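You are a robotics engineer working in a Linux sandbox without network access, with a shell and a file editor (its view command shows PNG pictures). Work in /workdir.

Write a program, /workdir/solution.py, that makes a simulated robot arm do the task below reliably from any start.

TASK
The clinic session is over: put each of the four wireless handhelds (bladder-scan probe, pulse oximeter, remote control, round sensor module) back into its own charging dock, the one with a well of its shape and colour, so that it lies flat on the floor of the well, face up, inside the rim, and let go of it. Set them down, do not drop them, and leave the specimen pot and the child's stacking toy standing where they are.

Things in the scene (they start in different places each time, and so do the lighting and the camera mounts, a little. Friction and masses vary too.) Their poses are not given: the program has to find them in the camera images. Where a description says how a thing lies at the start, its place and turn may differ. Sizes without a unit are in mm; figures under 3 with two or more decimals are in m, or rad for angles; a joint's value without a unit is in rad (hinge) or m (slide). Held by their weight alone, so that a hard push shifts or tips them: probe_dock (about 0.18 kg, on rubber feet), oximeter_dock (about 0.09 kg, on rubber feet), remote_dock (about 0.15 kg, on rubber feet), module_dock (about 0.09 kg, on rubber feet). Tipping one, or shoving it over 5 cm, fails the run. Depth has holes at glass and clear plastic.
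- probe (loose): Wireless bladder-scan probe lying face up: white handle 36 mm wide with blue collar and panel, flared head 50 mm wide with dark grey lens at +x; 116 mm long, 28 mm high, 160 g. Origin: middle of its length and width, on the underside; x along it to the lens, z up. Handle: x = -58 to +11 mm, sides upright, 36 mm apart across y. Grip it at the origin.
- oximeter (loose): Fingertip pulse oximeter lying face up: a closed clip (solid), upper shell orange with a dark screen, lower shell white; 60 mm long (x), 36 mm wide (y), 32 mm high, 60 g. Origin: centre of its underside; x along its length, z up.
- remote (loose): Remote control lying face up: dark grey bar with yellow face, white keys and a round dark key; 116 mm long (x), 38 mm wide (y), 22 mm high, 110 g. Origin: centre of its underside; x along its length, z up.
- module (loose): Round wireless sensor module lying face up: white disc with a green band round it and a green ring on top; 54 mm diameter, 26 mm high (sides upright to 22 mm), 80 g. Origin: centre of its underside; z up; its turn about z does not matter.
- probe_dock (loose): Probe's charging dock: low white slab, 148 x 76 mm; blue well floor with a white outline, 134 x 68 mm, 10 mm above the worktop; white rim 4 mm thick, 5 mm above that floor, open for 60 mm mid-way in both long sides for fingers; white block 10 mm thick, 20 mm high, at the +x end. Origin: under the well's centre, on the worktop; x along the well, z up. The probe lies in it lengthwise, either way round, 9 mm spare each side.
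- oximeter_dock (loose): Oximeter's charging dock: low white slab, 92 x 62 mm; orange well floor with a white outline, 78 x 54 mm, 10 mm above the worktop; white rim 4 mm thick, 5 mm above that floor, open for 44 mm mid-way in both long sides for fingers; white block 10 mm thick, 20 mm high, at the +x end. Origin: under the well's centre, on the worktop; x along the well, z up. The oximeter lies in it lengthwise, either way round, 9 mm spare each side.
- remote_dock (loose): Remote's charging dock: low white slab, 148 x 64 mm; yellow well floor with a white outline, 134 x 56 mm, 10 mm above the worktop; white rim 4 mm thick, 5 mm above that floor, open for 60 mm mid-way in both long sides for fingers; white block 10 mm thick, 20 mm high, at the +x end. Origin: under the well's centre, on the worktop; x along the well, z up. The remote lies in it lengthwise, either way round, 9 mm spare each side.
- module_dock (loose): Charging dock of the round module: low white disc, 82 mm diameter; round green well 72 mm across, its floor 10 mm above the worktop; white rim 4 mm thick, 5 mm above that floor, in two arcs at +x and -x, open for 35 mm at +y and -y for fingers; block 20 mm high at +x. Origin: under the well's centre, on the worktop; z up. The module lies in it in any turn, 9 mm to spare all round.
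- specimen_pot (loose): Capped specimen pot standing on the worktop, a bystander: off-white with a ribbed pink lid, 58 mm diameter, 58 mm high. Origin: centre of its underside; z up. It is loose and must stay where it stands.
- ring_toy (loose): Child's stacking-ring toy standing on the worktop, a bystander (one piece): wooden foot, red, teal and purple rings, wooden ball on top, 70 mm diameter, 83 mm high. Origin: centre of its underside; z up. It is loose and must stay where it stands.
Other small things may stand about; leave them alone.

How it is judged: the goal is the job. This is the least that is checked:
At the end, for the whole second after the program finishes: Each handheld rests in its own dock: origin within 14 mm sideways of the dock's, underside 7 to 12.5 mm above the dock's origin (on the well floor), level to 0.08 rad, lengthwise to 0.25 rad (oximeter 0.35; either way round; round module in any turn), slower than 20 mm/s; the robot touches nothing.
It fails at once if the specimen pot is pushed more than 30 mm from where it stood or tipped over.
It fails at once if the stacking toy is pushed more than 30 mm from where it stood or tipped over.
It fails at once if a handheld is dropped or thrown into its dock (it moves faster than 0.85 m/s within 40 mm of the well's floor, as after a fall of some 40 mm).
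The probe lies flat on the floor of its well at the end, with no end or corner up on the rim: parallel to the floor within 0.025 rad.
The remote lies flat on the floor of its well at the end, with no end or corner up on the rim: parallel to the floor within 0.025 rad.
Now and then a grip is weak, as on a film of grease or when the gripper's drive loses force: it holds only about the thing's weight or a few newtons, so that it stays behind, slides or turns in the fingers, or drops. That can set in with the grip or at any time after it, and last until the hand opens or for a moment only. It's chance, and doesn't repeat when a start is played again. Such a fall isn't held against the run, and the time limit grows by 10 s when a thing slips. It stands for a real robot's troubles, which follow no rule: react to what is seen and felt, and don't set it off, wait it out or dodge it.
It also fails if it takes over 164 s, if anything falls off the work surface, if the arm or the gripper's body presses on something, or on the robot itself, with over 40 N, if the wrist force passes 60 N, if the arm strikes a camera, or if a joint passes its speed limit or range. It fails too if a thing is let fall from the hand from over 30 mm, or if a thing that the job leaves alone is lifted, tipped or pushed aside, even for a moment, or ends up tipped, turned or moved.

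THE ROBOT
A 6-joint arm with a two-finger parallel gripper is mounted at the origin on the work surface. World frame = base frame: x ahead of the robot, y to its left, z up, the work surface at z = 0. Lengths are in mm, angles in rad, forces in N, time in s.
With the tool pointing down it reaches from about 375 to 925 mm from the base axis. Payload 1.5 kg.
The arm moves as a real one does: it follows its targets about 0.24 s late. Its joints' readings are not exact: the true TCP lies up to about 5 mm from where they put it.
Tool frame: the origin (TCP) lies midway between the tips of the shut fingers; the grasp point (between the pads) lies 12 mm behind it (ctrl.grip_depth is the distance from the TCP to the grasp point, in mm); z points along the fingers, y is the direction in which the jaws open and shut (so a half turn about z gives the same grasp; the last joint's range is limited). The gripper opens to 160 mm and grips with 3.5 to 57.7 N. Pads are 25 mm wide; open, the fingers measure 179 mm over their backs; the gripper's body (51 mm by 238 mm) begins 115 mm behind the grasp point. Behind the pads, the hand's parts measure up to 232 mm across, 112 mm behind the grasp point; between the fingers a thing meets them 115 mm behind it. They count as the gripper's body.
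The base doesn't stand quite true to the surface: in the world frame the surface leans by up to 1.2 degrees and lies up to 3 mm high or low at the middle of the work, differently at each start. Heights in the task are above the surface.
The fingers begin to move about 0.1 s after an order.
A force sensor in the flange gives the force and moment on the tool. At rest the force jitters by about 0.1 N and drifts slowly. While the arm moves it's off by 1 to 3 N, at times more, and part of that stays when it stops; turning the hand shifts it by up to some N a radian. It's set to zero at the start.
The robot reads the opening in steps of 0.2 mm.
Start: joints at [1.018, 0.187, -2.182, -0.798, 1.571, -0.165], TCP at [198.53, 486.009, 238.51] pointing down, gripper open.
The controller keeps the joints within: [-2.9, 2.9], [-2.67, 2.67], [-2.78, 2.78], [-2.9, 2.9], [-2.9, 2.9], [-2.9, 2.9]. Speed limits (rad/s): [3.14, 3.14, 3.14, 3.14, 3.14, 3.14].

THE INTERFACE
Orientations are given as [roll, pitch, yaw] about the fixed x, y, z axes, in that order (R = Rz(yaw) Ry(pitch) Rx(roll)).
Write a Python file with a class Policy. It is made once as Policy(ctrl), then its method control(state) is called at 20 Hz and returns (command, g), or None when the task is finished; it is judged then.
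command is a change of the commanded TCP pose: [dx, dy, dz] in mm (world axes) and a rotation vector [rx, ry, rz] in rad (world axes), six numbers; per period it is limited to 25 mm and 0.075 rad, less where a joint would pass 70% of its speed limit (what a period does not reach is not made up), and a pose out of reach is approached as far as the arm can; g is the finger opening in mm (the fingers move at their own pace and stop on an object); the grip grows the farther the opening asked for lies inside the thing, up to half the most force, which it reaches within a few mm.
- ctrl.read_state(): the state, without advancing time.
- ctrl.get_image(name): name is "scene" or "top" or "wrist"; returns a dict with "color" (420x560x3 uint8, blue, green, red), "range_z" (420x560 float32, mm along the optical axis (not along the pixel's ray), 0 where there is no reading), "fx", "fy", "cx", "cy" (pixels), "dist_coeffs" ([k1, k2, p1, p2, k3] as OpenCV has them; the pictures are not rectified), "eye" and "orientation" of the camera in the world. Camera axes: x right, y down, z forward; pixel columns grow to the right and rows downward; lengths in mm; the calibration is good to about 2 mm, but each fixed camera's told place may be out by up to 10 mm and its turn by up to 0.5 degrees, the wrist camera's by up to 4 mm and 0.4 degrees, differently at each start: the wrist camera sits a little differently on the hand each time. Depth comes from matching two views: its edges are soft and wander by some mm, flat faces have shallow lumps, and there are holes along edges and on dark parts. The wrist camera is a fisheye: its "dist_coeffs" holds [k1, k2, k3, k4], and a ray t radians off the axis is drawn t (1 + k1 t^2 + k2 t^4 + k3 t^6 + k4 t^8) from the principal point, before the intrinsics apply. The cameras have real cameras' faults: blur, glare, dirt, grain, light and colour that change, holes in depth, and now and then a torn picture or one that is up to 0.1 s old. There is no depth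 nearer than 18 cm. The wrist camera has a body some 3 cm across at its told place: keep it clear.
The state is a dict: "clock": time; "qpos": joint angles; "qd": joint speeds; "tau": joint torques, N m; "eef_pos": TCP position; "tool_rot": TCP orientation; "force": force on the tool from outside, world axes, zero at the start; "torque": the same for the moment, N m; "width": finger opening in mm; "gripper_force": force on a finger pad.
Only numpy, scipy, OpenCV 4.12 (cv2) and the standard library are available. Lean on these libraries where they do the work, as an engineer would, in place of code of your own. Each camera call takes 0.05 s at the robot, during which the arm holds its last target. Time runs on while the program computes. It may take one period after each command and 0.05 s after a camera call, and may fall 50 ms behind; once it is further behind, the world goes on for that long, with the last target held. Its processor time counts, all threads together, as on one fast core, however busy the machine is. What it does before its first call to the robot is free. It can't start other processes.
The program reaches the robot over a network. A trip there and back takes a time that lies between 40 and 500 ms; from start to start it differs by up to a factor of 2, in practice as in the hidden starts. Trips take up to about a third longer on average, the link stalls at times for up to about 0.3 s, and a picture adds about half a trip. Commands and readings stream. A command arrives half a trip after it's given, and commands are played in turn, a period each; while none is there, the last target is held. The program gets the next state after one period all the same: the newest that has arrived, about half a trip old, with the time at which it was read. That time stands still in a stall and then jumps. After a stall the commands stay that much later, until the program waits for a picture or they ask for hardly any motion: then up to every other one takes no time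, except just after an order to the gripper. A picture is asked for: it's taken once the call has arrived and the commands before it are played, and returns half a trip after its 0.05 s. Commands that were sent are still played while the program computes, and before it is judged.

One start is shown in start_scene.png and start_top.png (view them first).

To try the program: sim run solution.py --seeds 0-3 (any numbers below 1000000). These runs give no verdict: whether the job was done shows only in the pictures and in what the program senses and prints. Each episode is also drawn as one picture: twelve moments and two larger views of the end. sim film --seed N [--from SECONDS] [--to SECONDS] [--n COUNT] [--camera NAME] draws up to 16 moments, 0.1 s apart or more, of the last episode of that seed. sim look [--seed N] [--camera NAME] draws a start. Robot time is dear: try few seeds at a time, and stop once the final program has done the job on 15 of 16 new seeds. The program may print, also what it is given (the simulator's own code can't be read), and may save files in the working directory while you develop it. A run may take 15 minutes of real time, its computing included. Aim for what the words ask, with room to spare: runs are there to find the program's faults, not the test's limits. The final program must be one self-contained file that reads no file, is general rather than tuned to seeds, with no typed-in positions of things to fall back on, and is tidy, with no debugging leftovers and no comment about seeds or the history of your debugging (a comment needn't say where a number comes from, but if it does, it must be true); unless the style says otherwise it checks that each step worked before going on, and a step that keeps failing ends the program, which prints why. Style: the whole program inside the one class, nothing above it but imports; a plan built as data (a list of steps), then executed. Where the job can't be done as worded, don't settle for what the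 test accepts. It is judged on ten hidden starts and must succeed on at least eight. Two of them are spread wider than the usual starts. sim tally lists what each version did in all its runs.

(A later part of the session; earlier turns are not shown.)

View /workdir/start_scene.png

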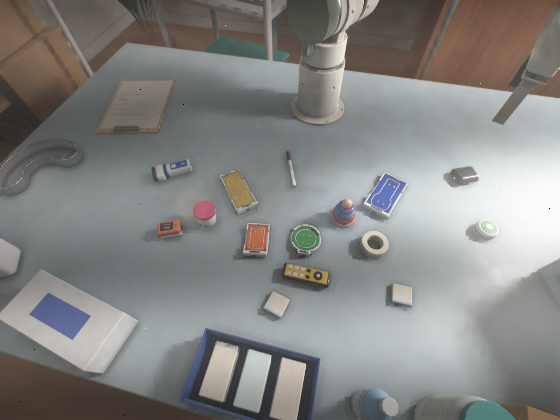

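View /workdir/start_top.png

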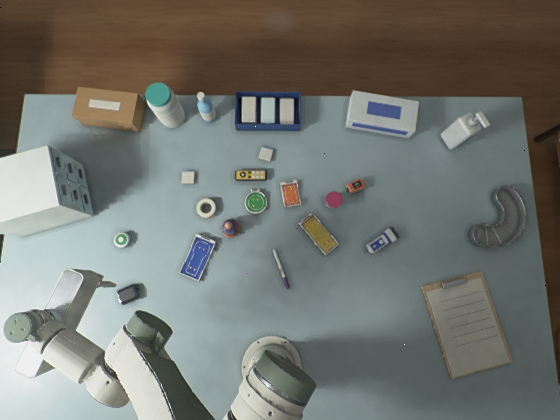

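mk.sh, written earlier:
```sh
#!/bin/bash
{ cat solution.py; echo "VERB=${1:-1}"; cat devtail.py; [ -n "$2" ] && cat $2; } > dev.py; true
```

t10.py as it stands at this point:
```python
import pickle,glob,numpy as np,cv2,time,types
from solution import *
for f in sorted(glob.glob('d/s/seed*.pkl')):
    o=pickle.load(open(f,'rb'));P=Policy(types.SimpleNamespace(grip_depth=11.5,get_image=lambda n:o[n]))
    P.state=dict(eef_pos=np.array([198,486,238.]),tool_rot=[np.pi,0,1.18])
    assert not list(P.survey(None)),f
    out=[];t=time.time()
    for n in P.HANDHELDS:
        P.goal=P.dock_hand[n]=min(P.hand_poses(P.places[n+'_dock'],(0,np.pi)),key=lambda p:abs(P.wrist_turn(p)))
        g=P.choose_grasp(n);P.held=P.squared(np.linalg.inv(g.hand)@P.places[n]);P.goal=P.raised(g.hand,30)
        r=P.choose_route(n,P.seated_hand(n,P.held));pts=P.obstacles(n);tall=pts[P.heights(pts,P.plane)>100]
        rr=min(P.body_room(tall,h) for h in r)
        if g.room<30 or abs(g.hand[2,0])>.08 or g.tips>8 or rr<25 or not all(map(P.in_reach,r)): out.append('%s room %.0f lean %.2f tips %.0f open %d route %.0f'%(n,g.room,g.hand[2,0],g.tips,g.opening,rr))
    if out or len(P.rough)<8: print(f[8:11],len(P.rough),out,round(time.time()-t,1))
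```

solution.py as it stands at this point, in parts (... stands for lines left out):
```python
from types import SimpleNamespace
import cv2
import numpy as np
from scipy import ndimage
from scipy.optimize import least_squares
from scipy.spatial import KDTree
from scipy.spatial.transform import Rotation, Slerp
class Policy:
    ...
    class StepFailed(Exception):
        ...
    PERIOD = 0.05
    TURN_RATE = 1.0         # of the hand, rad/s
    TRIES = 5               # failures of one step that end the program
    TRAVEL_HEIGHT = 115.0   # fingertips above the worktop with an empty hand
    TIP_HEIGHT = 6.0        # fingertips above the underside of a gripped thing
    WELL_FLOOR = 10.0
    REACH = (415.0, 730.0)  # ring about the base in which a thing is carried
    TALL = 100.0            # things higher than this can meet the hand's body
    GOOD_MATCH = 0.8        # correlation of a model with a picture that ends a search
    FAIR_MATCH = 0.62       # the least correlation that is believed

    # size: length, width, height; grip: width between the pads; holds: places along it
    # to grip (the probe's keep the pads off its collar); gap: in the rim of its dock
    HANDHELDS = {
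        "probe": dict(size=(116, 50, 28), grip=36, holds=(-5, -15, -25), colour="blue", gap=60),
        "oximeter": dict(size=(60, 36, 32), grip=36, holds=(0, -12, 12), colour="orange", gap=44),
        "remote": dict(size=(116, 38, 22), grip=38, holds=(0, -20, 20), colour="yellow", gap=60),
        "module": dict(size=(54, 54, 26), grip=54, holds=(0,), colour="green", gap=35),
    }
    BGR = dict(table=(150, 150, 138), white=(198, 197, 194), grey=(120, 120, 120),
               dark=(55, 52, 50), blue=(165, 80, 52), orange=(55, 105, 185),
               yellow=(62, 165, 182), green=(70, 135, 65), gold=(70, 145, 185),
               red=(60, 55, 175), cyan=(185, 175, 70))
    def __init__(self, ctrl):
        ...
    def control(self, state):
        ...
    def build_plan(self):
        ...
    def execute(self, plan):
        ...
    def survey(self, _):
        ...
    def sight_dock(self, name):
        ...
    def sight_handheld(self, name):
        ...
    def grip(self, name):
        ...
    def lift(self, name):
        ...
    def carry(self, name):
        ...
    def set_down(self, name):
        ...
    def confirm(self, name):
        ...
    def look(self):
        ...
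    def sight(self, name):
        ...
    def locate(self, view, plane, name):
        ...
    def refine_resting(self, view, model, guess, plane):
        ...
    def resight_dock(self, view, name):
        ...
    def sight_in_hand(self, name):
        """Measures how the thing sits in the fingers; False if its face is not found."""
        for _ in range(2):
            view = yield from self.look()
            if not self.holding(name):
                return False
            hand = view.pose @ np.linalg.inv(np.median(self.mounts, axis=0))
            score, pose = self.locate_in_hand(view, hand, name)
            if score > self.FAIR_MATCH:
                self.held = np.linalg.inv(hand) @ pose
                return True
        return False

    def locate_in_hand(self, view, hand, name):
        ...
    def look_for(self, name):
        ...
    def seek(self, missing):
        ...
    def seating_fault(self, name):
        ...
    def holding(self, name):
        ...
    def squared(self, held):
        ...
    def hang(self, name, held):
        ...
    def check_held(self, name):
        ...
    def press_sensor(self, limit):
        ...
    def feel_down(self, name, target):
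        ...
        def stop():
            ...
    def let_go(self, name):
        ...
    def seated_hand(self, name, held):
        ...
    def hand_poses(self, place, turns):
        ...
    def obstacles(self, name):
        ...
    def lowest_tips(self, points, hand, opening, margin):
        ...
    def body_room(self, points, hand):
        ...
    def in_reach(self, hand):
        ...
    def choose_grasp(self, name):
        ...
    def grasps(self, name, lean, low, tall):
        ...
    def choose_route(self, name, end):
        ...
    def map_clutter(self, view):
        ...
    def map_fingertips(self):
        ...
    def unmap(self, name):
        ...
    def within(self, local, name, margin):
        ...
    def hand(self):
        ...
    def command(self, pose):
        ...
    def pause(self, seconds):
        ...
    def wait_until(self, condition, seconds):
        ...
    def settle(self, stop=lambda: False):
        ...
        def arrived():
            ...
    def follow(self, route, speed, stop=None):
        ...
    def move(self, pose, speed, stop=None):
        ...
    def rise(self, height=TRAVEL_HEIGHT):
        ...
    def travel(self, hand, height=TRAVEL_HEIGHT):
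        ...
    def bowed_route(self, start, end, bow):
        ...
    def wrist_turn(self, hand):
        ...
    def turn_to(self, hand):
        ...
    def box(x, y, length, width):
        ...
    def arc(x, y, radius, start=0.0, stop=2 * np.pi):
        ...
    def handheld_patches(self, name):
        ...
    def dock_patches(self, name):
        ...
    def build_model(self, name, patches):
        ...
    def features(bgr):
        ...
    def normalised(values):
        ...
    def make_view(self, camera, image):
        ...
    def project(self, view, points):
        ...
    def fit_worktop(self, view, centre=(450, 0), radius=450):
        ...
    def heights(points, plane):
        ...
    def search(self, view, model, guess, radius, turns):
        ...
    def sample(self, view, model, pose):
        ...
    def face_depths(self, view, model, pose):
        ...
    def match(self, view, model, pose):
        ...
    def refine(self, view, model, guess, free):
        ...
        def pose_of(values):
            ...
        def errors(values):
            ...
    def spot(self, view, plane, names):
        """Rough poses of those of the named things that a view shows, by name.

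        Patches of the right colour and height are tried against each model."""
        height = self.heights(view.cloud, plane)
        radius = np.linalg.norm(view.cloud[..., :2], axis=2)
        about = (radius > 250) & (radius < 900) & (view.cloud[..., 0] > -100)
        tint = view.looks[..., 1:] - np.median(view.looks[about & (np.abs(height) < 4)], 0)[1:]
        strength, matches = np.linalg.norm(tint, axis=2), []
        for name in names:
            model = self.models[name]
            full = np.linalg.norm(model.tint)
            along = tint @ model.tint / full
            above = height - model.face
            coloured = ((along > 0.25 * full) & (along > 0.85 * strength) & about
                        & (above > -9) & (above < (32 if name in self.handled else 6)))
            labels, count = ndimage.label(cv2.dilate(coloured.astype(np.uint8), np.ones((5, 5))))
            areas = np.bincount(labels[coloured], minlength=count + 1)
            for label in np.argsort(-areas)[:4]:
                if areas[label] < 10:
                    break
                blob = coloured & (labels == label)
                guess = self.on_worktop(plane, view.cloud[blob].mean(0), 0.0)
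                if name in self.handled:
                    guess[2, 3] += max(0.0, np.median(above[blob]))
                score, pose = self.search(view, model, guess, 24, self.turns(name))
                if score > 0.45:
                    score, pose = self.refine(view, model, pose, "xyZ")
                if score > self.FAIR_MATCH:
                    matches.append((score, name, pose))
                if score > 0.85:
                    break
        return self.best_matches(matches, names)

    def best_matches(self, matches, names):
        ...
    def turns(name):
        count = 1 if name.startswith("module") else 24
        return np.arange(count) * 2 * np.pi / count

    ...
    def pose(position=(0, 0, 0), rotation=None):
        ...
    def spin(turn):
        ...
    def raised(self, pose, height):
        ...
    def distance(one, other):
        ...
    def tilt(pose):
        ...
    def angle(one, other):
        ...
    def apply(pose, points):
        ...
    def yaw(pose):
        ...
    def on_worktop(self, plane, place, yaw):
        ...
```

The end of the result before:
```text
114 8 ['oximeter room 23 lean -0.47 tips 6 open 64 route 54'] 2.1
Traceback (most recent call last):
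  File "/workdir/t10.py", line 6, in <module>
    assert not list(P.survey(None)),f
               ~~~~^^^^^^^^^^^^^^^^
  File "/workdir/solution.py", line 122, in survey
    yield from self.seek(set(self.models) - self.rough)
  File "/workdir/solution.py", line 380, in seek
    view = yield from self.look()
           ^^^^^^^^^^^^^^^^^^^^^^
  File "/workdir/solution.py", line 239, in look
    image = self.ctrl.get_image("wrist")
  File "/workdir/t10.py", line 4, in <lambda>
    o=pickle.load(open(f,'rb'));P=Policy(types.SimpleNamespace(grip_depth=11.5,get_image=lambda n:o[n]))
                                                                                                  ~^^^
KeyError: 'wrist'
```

```bash
cd /workdir; cat > t11.py <<'E'
import pickle,numpy as np,cv2
from solution import *
ims=[]
for sd,k in((202,'module_dock'),(247,'oximeter')):
    o=pickle.load(open(f'd/s/seed{sd}.pkl','rb'));P=Policy(None);P.FAIR_MATCH=.3
    for n in('top','scene'):
        v=P.make_view(n,o[n]);pl=P.fit_worktop(v);F=P.spot(v,pl,[k])
        print(sd,n,[(P.match(v,P.models[k],T),T[:2,3]) for T in F.values()])
    ims.append(np.hstack([cv2.resize(o['top']['color'][120:330,110:460],None,fx=2.4,fy=2.4),cv2.resize(o['scene']['color'][130:340,130:560],None,fx=2.4,fy=2.4)]))
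cv2.imwrite('d/m.png',np.vstack(ims))
E
python3 t11.py
```

View /workdir/d/m.png

```text
202 top [(0.5808756612692731, array([490.99530058, 510.10028069]))]
202 scene [(0.5997405429843752, array([486.70549629, 509.978209  ]))]
247 top [(0.6087180407234711, array([548.77565189, 398.61721456]))]
247 scene [(0.7852274001851577, array([552.96256595, 400.71457274]))]
```

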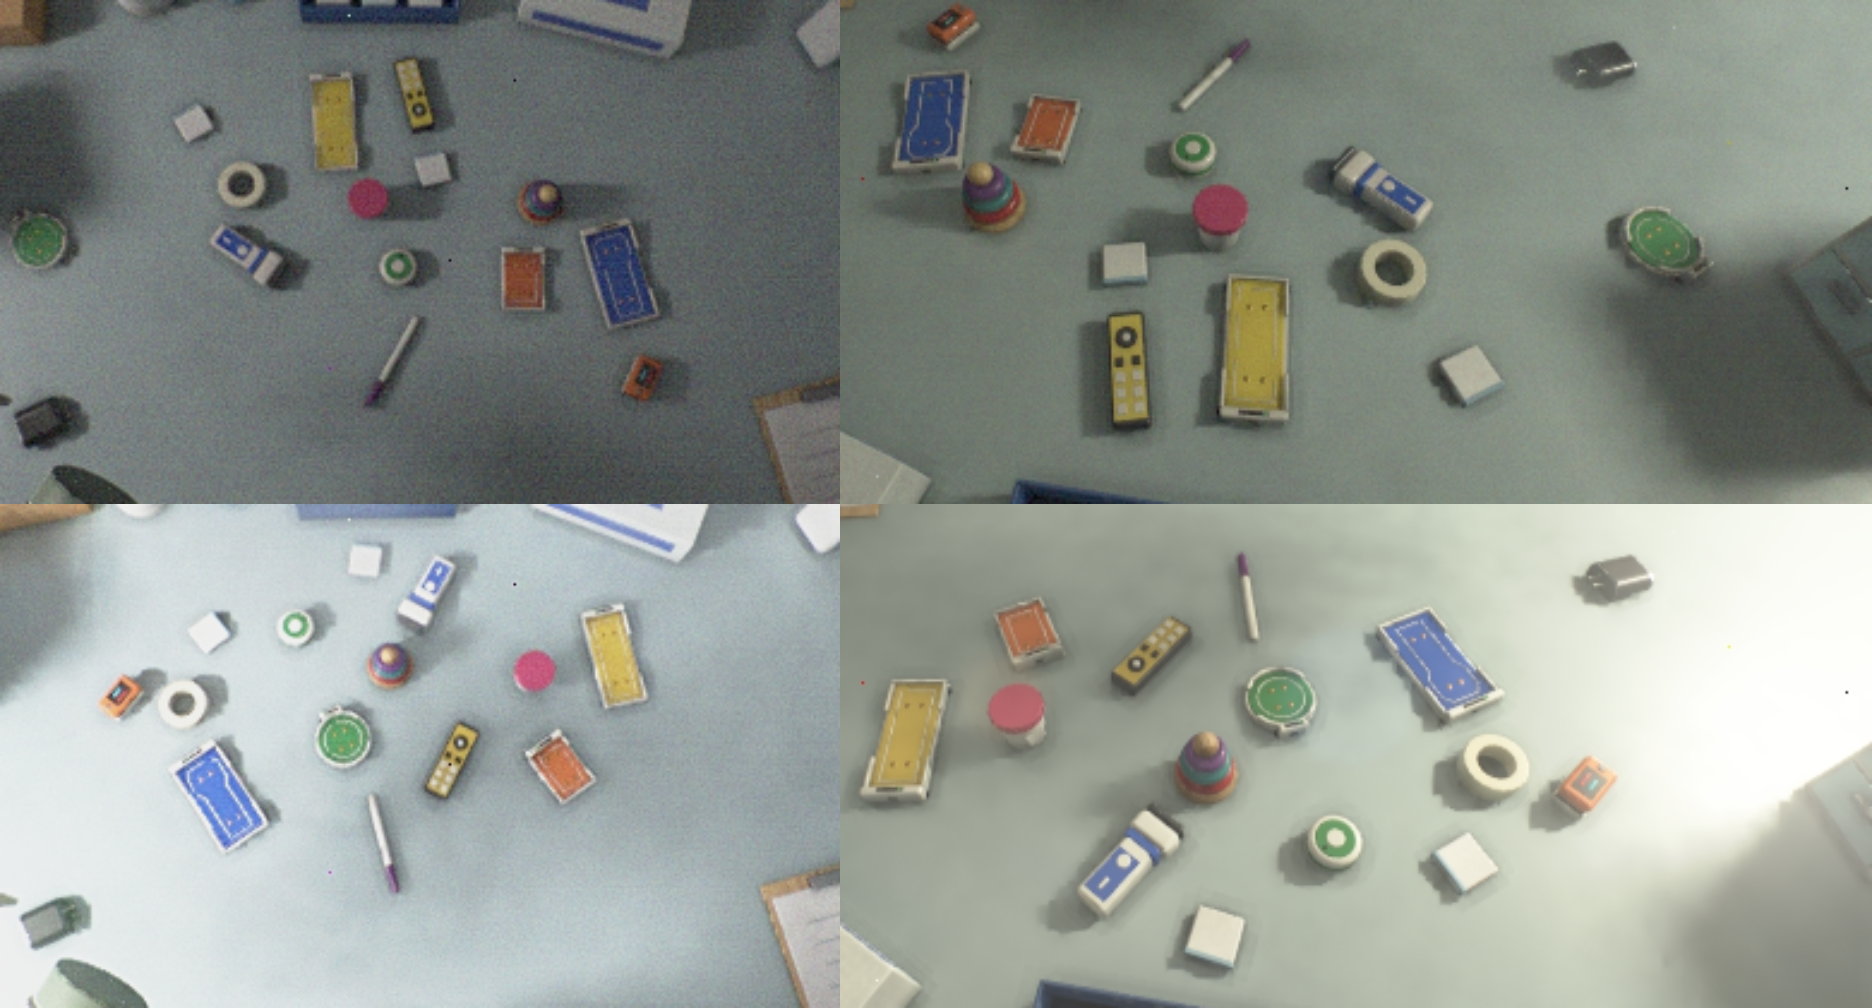

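```bash
cd /workdir; python3 - <<'E'
exec(open('ed.py').read())
rep('''# the least correlation that is believed
''','''# the least correlation that is believed from close by
    ROUGH_MATCH = 0.55      # the least correlation that is worth a closer look
''')
rep('''                if score > self.FAIR_MATCH:
                    matches''','''                if score > self.ROUGH_MATCH:
                    matches''')
rep('''count = 1 if name.startswith("module") else 24''','''count = {"module": 1, "module_dock": 8}.get(name, 24)''')
save()
E
python3 t11.py; cat > t12.py <<'E'
import pickle,glob,numpy as np
from solution import *
lo={}
for f in sorted(glob.glob('d/s/seed*.pkl')):
    o=pickle.load(open(f,'rb'));P=Policy(None);R={}
    for n in('top','scene'):
        v=P.make_view(n,o[n]);pl=P.fit_worktop(v);P.places={};F=R[n]=P.spot(v,pl,P.models)
        if len(F)<8:print(f,n,'missing',set(P.models)-set(F))
        if n=='top':
            P.places=F;c=v.cloud.copy()
            for k,T in F.items():
                lo[k]=min(lo.get(k,1),round(P.match(v,P.models[k],T),2))
                v.cloud=c.copy();v.cloud[np.linalg.norm(c[...,:2]-T[:2,3],axis=2)<75]=np.nan;g=P.spot(v,pl,[k])
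                if g and P.distance(g[k],T)>40:print(f,'false',k,g[k][:2,3].round(),round(P.match(v,P.models[k],g[k]),2))
    for k in R['top']:
        if k in R['scene'] and P.distance(R['top'][k],R['scene'][k])>35:print(f,'disagree',k)
print(lo)
E
export OMP_NUM_THREADS=1 OPENBLAS_NUM_THREADS=1; python3 t12.py > t12.log & python3 t10.py; wait; cat t12.log
```

```text
202 top [(0.6982167029342362, array([490.58487782, 509.86488484]))]
202 scene [(0.759526031798504, array([486.65536314, 509.72669396]))]
247 top [(0.6087180407234711, array([548.77565189, 398.61721456]))]
247 scene [(0.7852274001851577, array([552.96256595, 400.71457274]))]
114 8 ['oximeter room 23 lean -0.47 tips 6 open 64 route 54'] 2.1
216 8 ['module room 30 lean -0.01 tips 6 open 82 route 32'] 2.0
d/s/seed219.pkl scene missing {'probe_dock'}
d/s/seed231.pkl scene missing {'remote'}
{'module': 0.83, 'probe': 0.85, 'module_dock': 0.7, 'probe_dock': 0.73, 'remote_dock': 0.75, 'oximeter_dock': 0.8, 'oximeter': 0.61, 'remote': 0.65}
```

```bash
cd /workdir; ./mk.sh 0; sim run dev.py --seeds 114; cat > inj2.py <<'E'
_Q=Policy
class Policy(_Q):
    def grasps(s,n,lean,low,tall):
        for g in super().grasps(n,lean,low,tall):
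            if abs(lean)<.4: g.cost+=60; g.room=min(g.room,13)
            yield g
E
./mk.sh 1 inj2.py; sim run dev.py --seeds 202
```

```text
seed 114: ran (93.4 s, 4.78 s of it while the program computed)
  peaks (forces smoothed over 0.04 s; joint_speed as a share of its limit): {'wrist_N': 10.57, 'joint_speed': 0.4}
  printed:
      26.4 seat probe [ 0.86 -1.12  9.73  0.    0.    3.13] (True, 0.4) None
      grasp oximeter room 26 lean 0.46 tips 6.0
      grasp oximeter room 24 lean 0.46 tips 6.0
      52.2 seat oximeter [-0.81 -1.4  10.98  0.   -0.    3.12] (True, 0.9) None
      72.6 seat remote [ 1.11 -0.01 11.26 -0.    0.   -3.14] (True, -0.4) None
      91.9 seat module [ 1.39  0.66 11.13  0.   -0.    0.62] (True, -0.3) None
    All four handhelds lie in their docks.
    /workdir/d/r_94670.pkl
seed 114 drawn, picture: /workdir/pics/film_95_114.png
1 run
seed 202: ran (89.57 s, 6.2 s of it while the program computed)
  peaks (forces smoothed over 0.04 s; joint_speed as a share of its limit): {'wrist_N': 15.27, 'joint_speed': 0.57}
  printed:
      6.2 sight probe_dock 0.9 [ 437.24 -334.07   -3.53    0.      0.      0.24]
      grasp probe room inf lean -0.46 tips 6.0
      9.1 sight probe 0.93 [467.89 201.79  -1.44  -0.     0.    -2.16]
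      grasp probe room inf lean -0.46 tips 6.0
      14.3 hand probe True [ 3.36 -1.32 12.92  3.14 -0.48 -3.14] dz 1.8 0.74 39.765 28.8
      19.5 hand probe True [ 4.2  -1.61  8.67 -3.14 -0.44  3.14] dz -4.2 0.83 39.765 28.8
      25.9 sight probe 0.93 [ 437.97 -335.85    6.52   -0.     -0.     -2.91]
      25.9 seat probe [ 0.25 -1.9  10.06  0.   -0.    3.13] (True, 2.8) None
      27.7 sight oximeter_dock 0.9 [ 429.97 -192.59   -3.26    0.     -0.      3.12]
      grasp oximeter room inf lean -0.46 tips 6.0
      29.6 sight oximeter 0.9 [ 289.23 -355.83   -3.47    0.     -0.01    2.62]
      grasp oximeter room inf lean -0.47 tips 6.0
      34.9 hand oximeter True [ 9.01 -1.55  9.96 -3.14 -0.48  3.14] dz 1.1 0.8 35.909000000000006 28.8
      38.0 hand oximeter True [ 8.86 -1.6  10.04 -3.14 -0.48  3.13] dz 0.1 0.76 35.909000000000006 28.8
      45.5 sight oximeter 0.91 [ 432.97 -194.58    7.66    0.     -0.      3.11]
      45.5 seat oximeter [-2.98  1.95 10.93 -0.    0.   -0.01] (True, -0.7) None
      47.8 sight remote_dock 0.89 [666.46  84.87  -2.21   0.    -0.    -3.08]
      grasp remote room 236 lean 0.46 tips 6.0
      49.6 sight remote 0.88 [709.89 -35.3   -2.72  -0.    -0.    -2.89]
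      grasp remote room 107 lean -0.46 tips 6.0
      54.8 hand remote True [ 9.55 -1.58  5.03 -3.14 -0.49  3.14] dz -4.1 0.75 37.837 28.8
      57.5 hand remote True [ 9.65 -1.56  4.97 -3.14 -0.49  3.14] dz -0.1 0.74 37.837 28.8
      63.6 sight remote 0.89 [667.78  84.25   9.04   0.    -0.    -3.08]
      63.6 seat remote [-1.24  0.69 11.25  0.   -0.    0.  ] (True, 3.5) None
      66.2 sight module_dock 0.83 [489.26 510.18   0.67  -0.     0.    -2.4 ]
      grasp module room 77 lean 0.46 tips 6.0
      69.6 sight module 0.91 [452.83  -8.93  -2.63   0.     0.    -0.  ]
      grasp module room 78 lean 0.46 tips 6.0
      74.9 hand module True [-10.41  -1.35   9.24   3.14  -0.48   0.  ] dz 0.1 0.87 53.019999999999996 28.8
      80.2 hand module True [-10.09  -1.33   9.41   3.14  -0.48   0.  ] dz 0.2 0.84 53.019999999999996 28.8
      88.0 sight module 0.92 [488.92 509.48  11.88   0.     0.    -0.01]
      88.0 seat module [ 0.7   0.26 11.21 -0.    0.    2.39] (True, -0.4) None
    All four handhelds lie in their docks.
    /workdir/d/r_97661.pkl
seed 202 drawn, picture: /workdir/pics/film_96_202.png
1 run
```

```bash
cd /workdir; python3 -m pyflakes solution.py 2>/dev/null; awk 'length>100{print FNR}' solution.py; sim run solution.py --seeds 300-307 | grep -v drawn;  sim run solution.py --seeds 308-315 | grep -v drawn; sim tally | tail -4
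```

```text
seed 300: ran (98.23 s, 5.05 s of it while the program computed)
  peaks (forces smoothed over 0.04 s; joint_speed as a share of its limit): {'wrist_N': 13.59, 'joint_speed': 0.44}
  printed:
    58.6 s: lift remote: it stayed behind or slipped out
    All four handhelds lie in their docks.
seed 301: ran (83.99 s, 4.34 s of it while the program computed)
  peaks (forces smoothed over 0.04 s; joint_speed as a share of its limit): {'wrist_N': 12.17, 'joint_speed': 0.39}
  printed:
    All four handhelds lie in their docks.
seed 302: ran (97.49 s, 4.94 s of it while the program computed)
  peaks (forces smoothed over 0.04 s; joint_speed as a share of its limit): {'wrist_N': 15.22, 'joint_speed': 0.49}
  printed:
    All four handhelds lie in their docks.
seed 303: ran (78.05 s, 4.23 s of it while the program computed)
  peaks (forces smoothed over 0.04 s; joint_speed as a share of its limit): {'wrist_N': 11.13, 'joint_speed': 0.46}
  printed:
    All four handhelds lie in their docks.
seed 304: ran (83.7 s, 4.51 s of it while the program computed)
  peaks (forces smoothed over 0.04 s; joint_speed as a share of its limit): {'wrist_N': 16.79, 'joint_speed': 0.48}
  printed:
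    All four handhelds lie in their docks.
seed 305: ran (85.08 s, 4.58 s of it while the program computed)
  peaks (forces smoothed over 0.04 s; joint_speed as a share of its limit): {'wrist_N': 12.33, 'joint_speed': 0.42}
  printed:
    All four handhelds lie in their docks.
seed 306: ran (109.2 s, 5.96 s of it while the program computed)
  peaks (forces smoothed over 0.04 s; joint_speed as a share of its limit): {'wrist_N': 12.89, 'joint_speed': 0.52}
  printed:
    46.5 s: confirm oximeter: it does not lie flat on the floor of the well
    All four handhelds lie in their docks.
seed 307: ran (92.98 s, 5.92 s of it while the program computed)
  peaks (forces smoothed over 0.04 s; joint_speed as a share of its limit): {'wrist_N': 11.3, 'joint_speed': 0.4}
  printed:
    All four handhelds lie in their docks.
8 run
seed 308: ran (81.64 s, 4.24 s of it while the program computed)
  peaks (forces smoothed over 0.04 s; joint_speed as a share of its limit): {'wrist_N': 9.67, 'joint_speed': 0.43}
  printed:
    All four handhelds lie in their docks.
seed 309: ran (81.78 s, 4.26 s of it while the program computed)
  peaks (forces smoothed over 0.04 s; joint_speed as a share of its limit): {'wrist_N': 12.38, 'joint_speed': 0.41}
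  printed:
    All four handhelds lie in their docks.
seed 310: ran (87.87 s, 4.67 s of it while the program computed)
  peaks (forces smoothed over 0.04 s; joint_speed as a share of its limit): {'wrist_N': 13.17, 'joint_speed': 0.44}
  printed:
    All four handhelds lie in their docks.
seed 311: ran (88.27 s, 5.02 s of it while the program computed)
  peaks (forces smoothed over 0.04 s; joint_speed as a share of its limit): {'wrist_N': 8.23, 'joint_speed': 0.42}
  printed:
    50.3 s: carry remote: it slipped out of the fingers
    All four handhelds lie in their docks.
seed 312: ran (79.69 s, 5.71 s of it while the program computed)
  peaks (forces smoothed over 0.04 s; joint_speed as a share of its limit): {'wrist_N': 12.2, 'joint_speed': 0.46}
  printed:
    All four handhelds lie in their docks.
seed 313: ran (84.23 s, 4.72 s of it while the program computed)
  peaks (forces smoothed over 0.04 s; joint_speed as a share of its limit): {'wrist_N': 11.83, 'joint_speed': 0.49}
  printed:
    All four handhelds lie in their docks.
seed 314: ran (96.02 s, 6.71 s of it while the program computed)
  peaks (forces smoothed over 0.04 s; joint_speed as a share of its limit): {'wrist_N': 11.58, 'joint_speed': 0.3}
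  printed:
    56.4 s: lift remote: it stayed behind or slipped out
    All four handhelds lie in their docks.
seed 315: ran (83.78 s, 4.83 s of it while the program computed)
  peaks (forces smoothed over 0.04 s; joint_speed as a share of its limit): {'wrist_N': 11.98, 'joint_speed': 0.27}
  printed:
    All four handhelds lie in their docks.
8 run
version 10, snap.py: 49 runs, on seeds 114,200-247; peak wrist force 0 N, highest fall 0 mm, largest shift of a thing to be left alone 0 mm
version 11, dev.py: 1 runs, on seeds 114; peak wrist force 11 N, highest fall 0 mm, largest shift of a thing to be left alone 0 mm
version 12, dev.py: 1 runs, on seeds 202; peak wrist force 15 N, highest fall 0 mm, largest shift of a thing to be left alone 0 mm
version 13, solution.py as it stands: 16 runs, on seeds 300-315; peak wrist force 17 N, highest fall 7 mm, largest shift of a thing to be left alone 0 mm
```

```bash
cd /workdir; python3 - <<'E'
import cv2,glob,numpy as np
for j,rng in enumerate((range(300,308),range(308,316))):
    L=[]
    for s in rng:
        im=cv2.imread(glob.glob(f'pics/film_*_{s}.png')[0])[675:]
        o=np.hstack([im[90:300,90:510],im[130:340,700:1120]]);o=cv2.resize(o,None,fx=1.15,fy=1.15,interpolation=cv2.INTER_CUBIC)
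        cv2.putText(o,str(s),(4,18),0,.7,(0,0,255),2);L.append(o)
    cv2.imwrite(f'd/e{j}.png',np.vstack([np.hstack(L[i:i+2]) for i in(0,2,4,6)]))
E
sim film --seed 306 --from 42 --to 48 --n 4 --camera wrist
```

View /workdir/d/e0.png

View /workdir/d/e1.png

```text
picture: /workdir/pics/part_3_306.png
```

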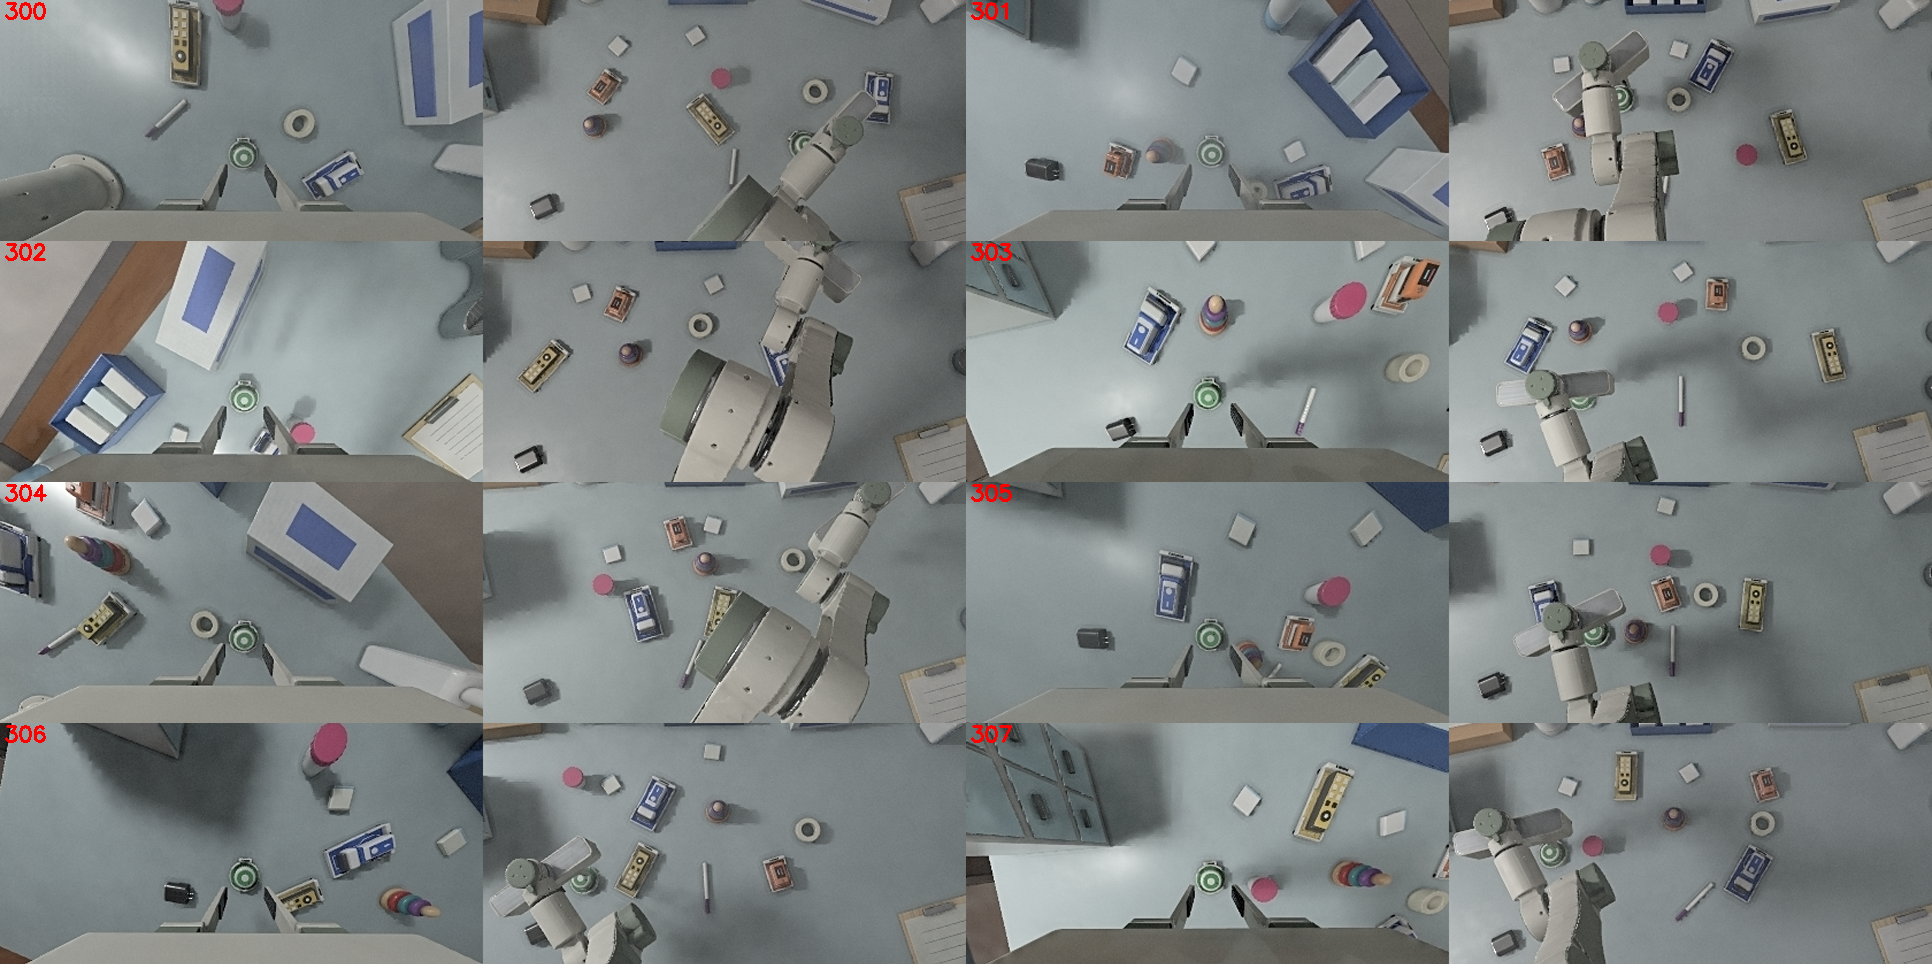

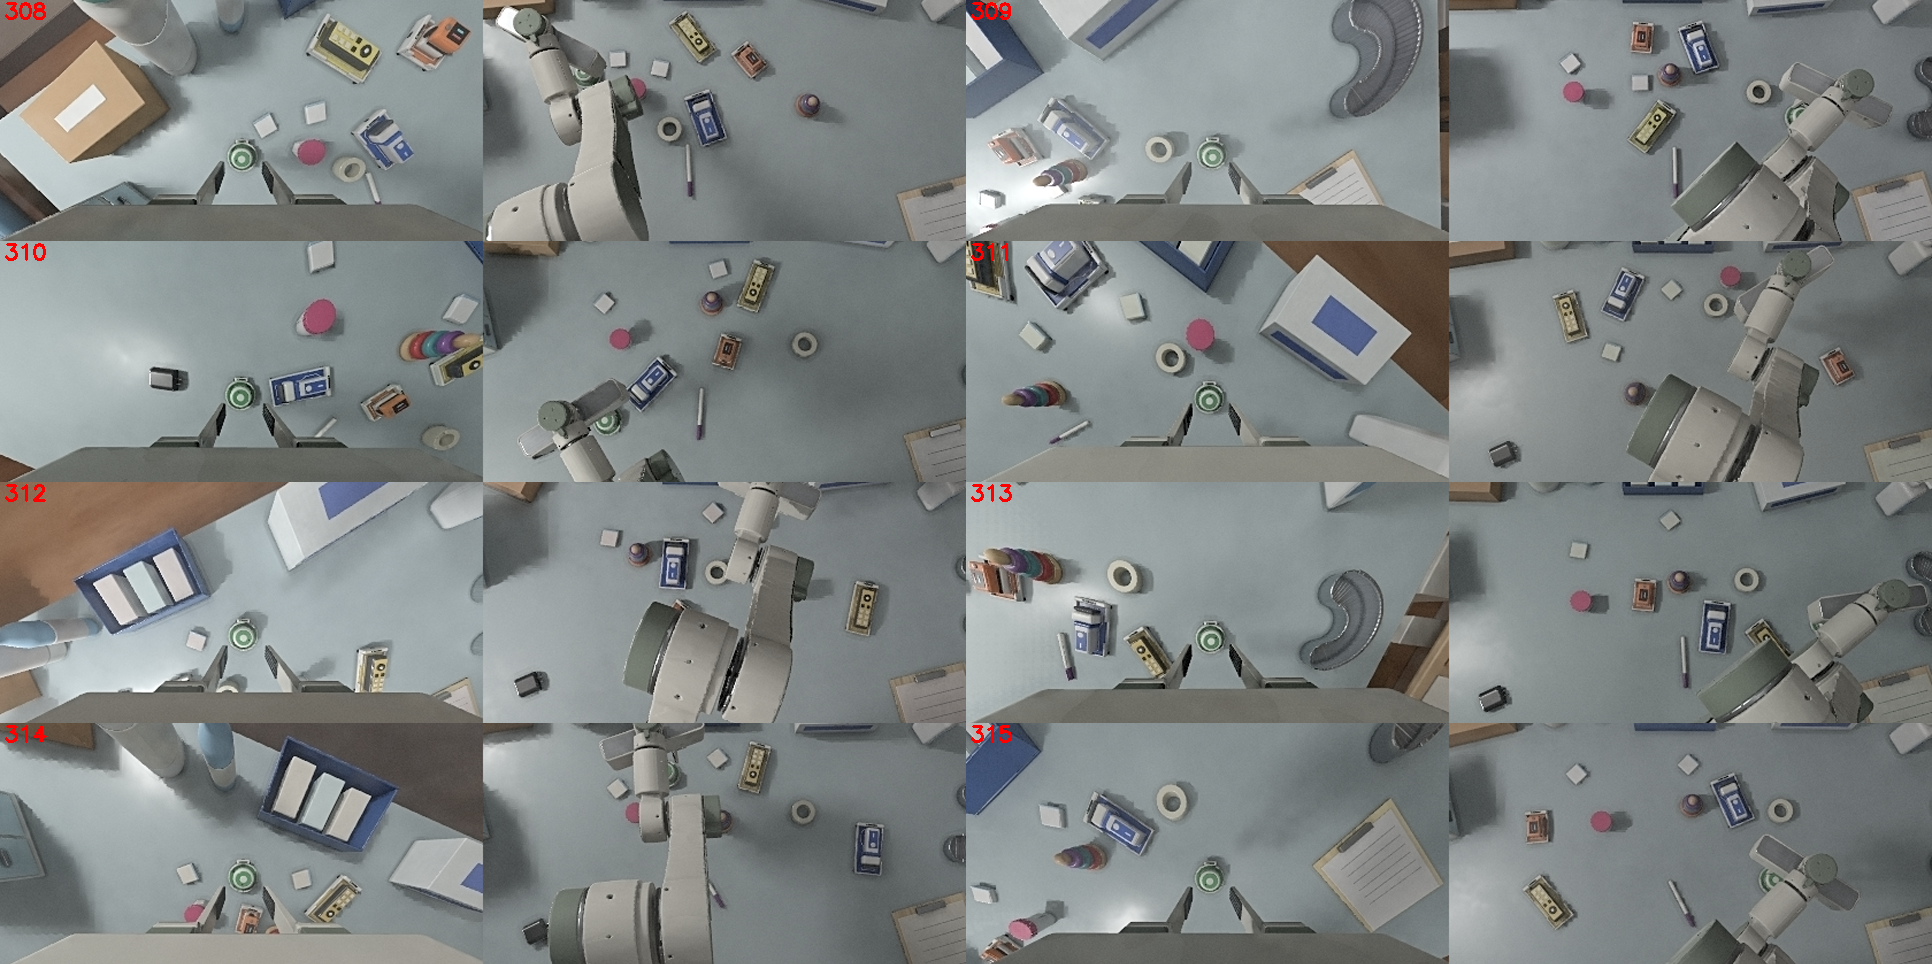

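View /workdir/pics/part_3_306.png

```bash
cd /workdir; rm -rf d __pycache__ dev.py devtail.py inj*.py t[0-9]*.py a[0-9].py tr.py show.py ed.py mk.sh crude.py collect.py probe0.py snap.* v9.py; ls; grep -nE "open\(|seed|pickle" solution.py; sim tally | tail -1
```

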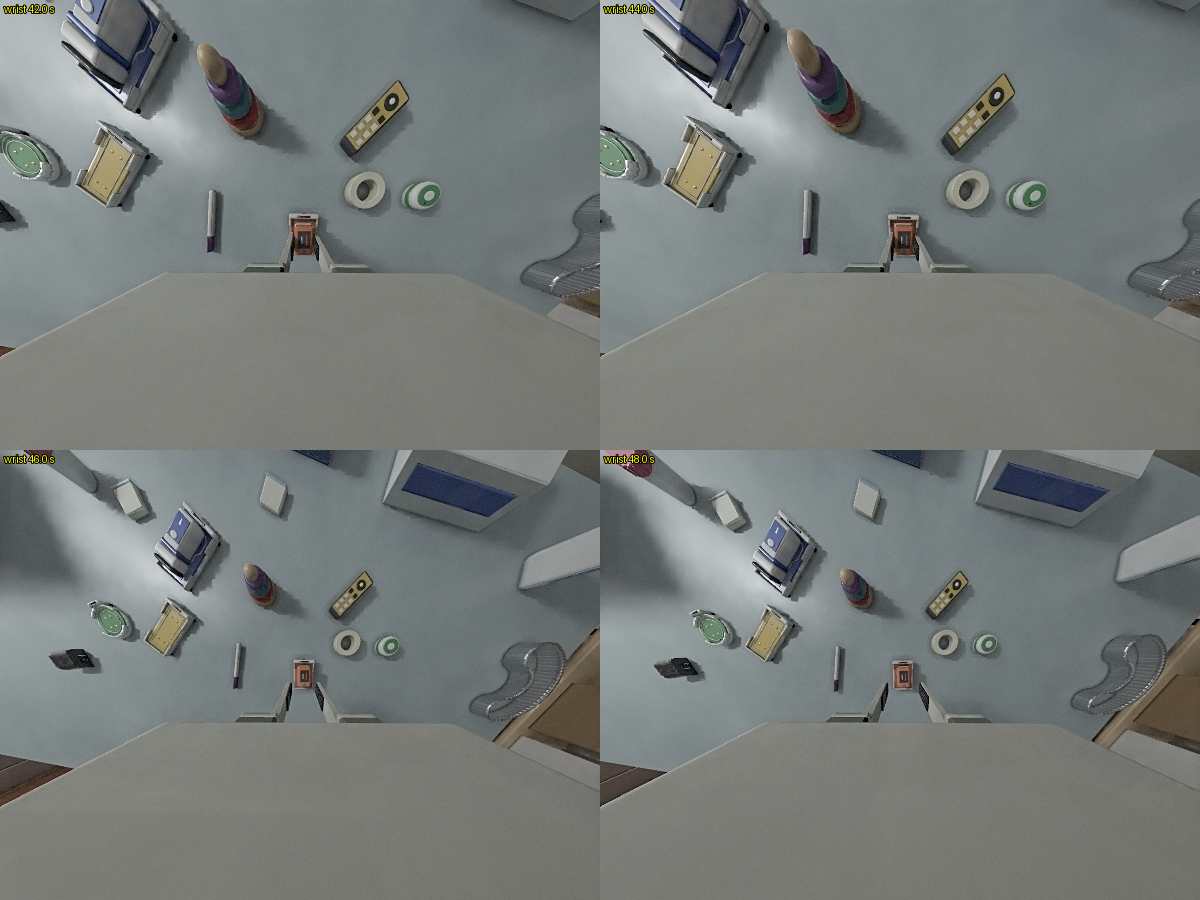

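```text
pics
solution.py
start_scene.png
start_top.png
t12.log
version 13, solution.py as it stands: 16 runs, on seeds 300-315; peak wrist force 17 N, highest fall 7 mm, largest shift of a thing to be left alone 0 mm
```

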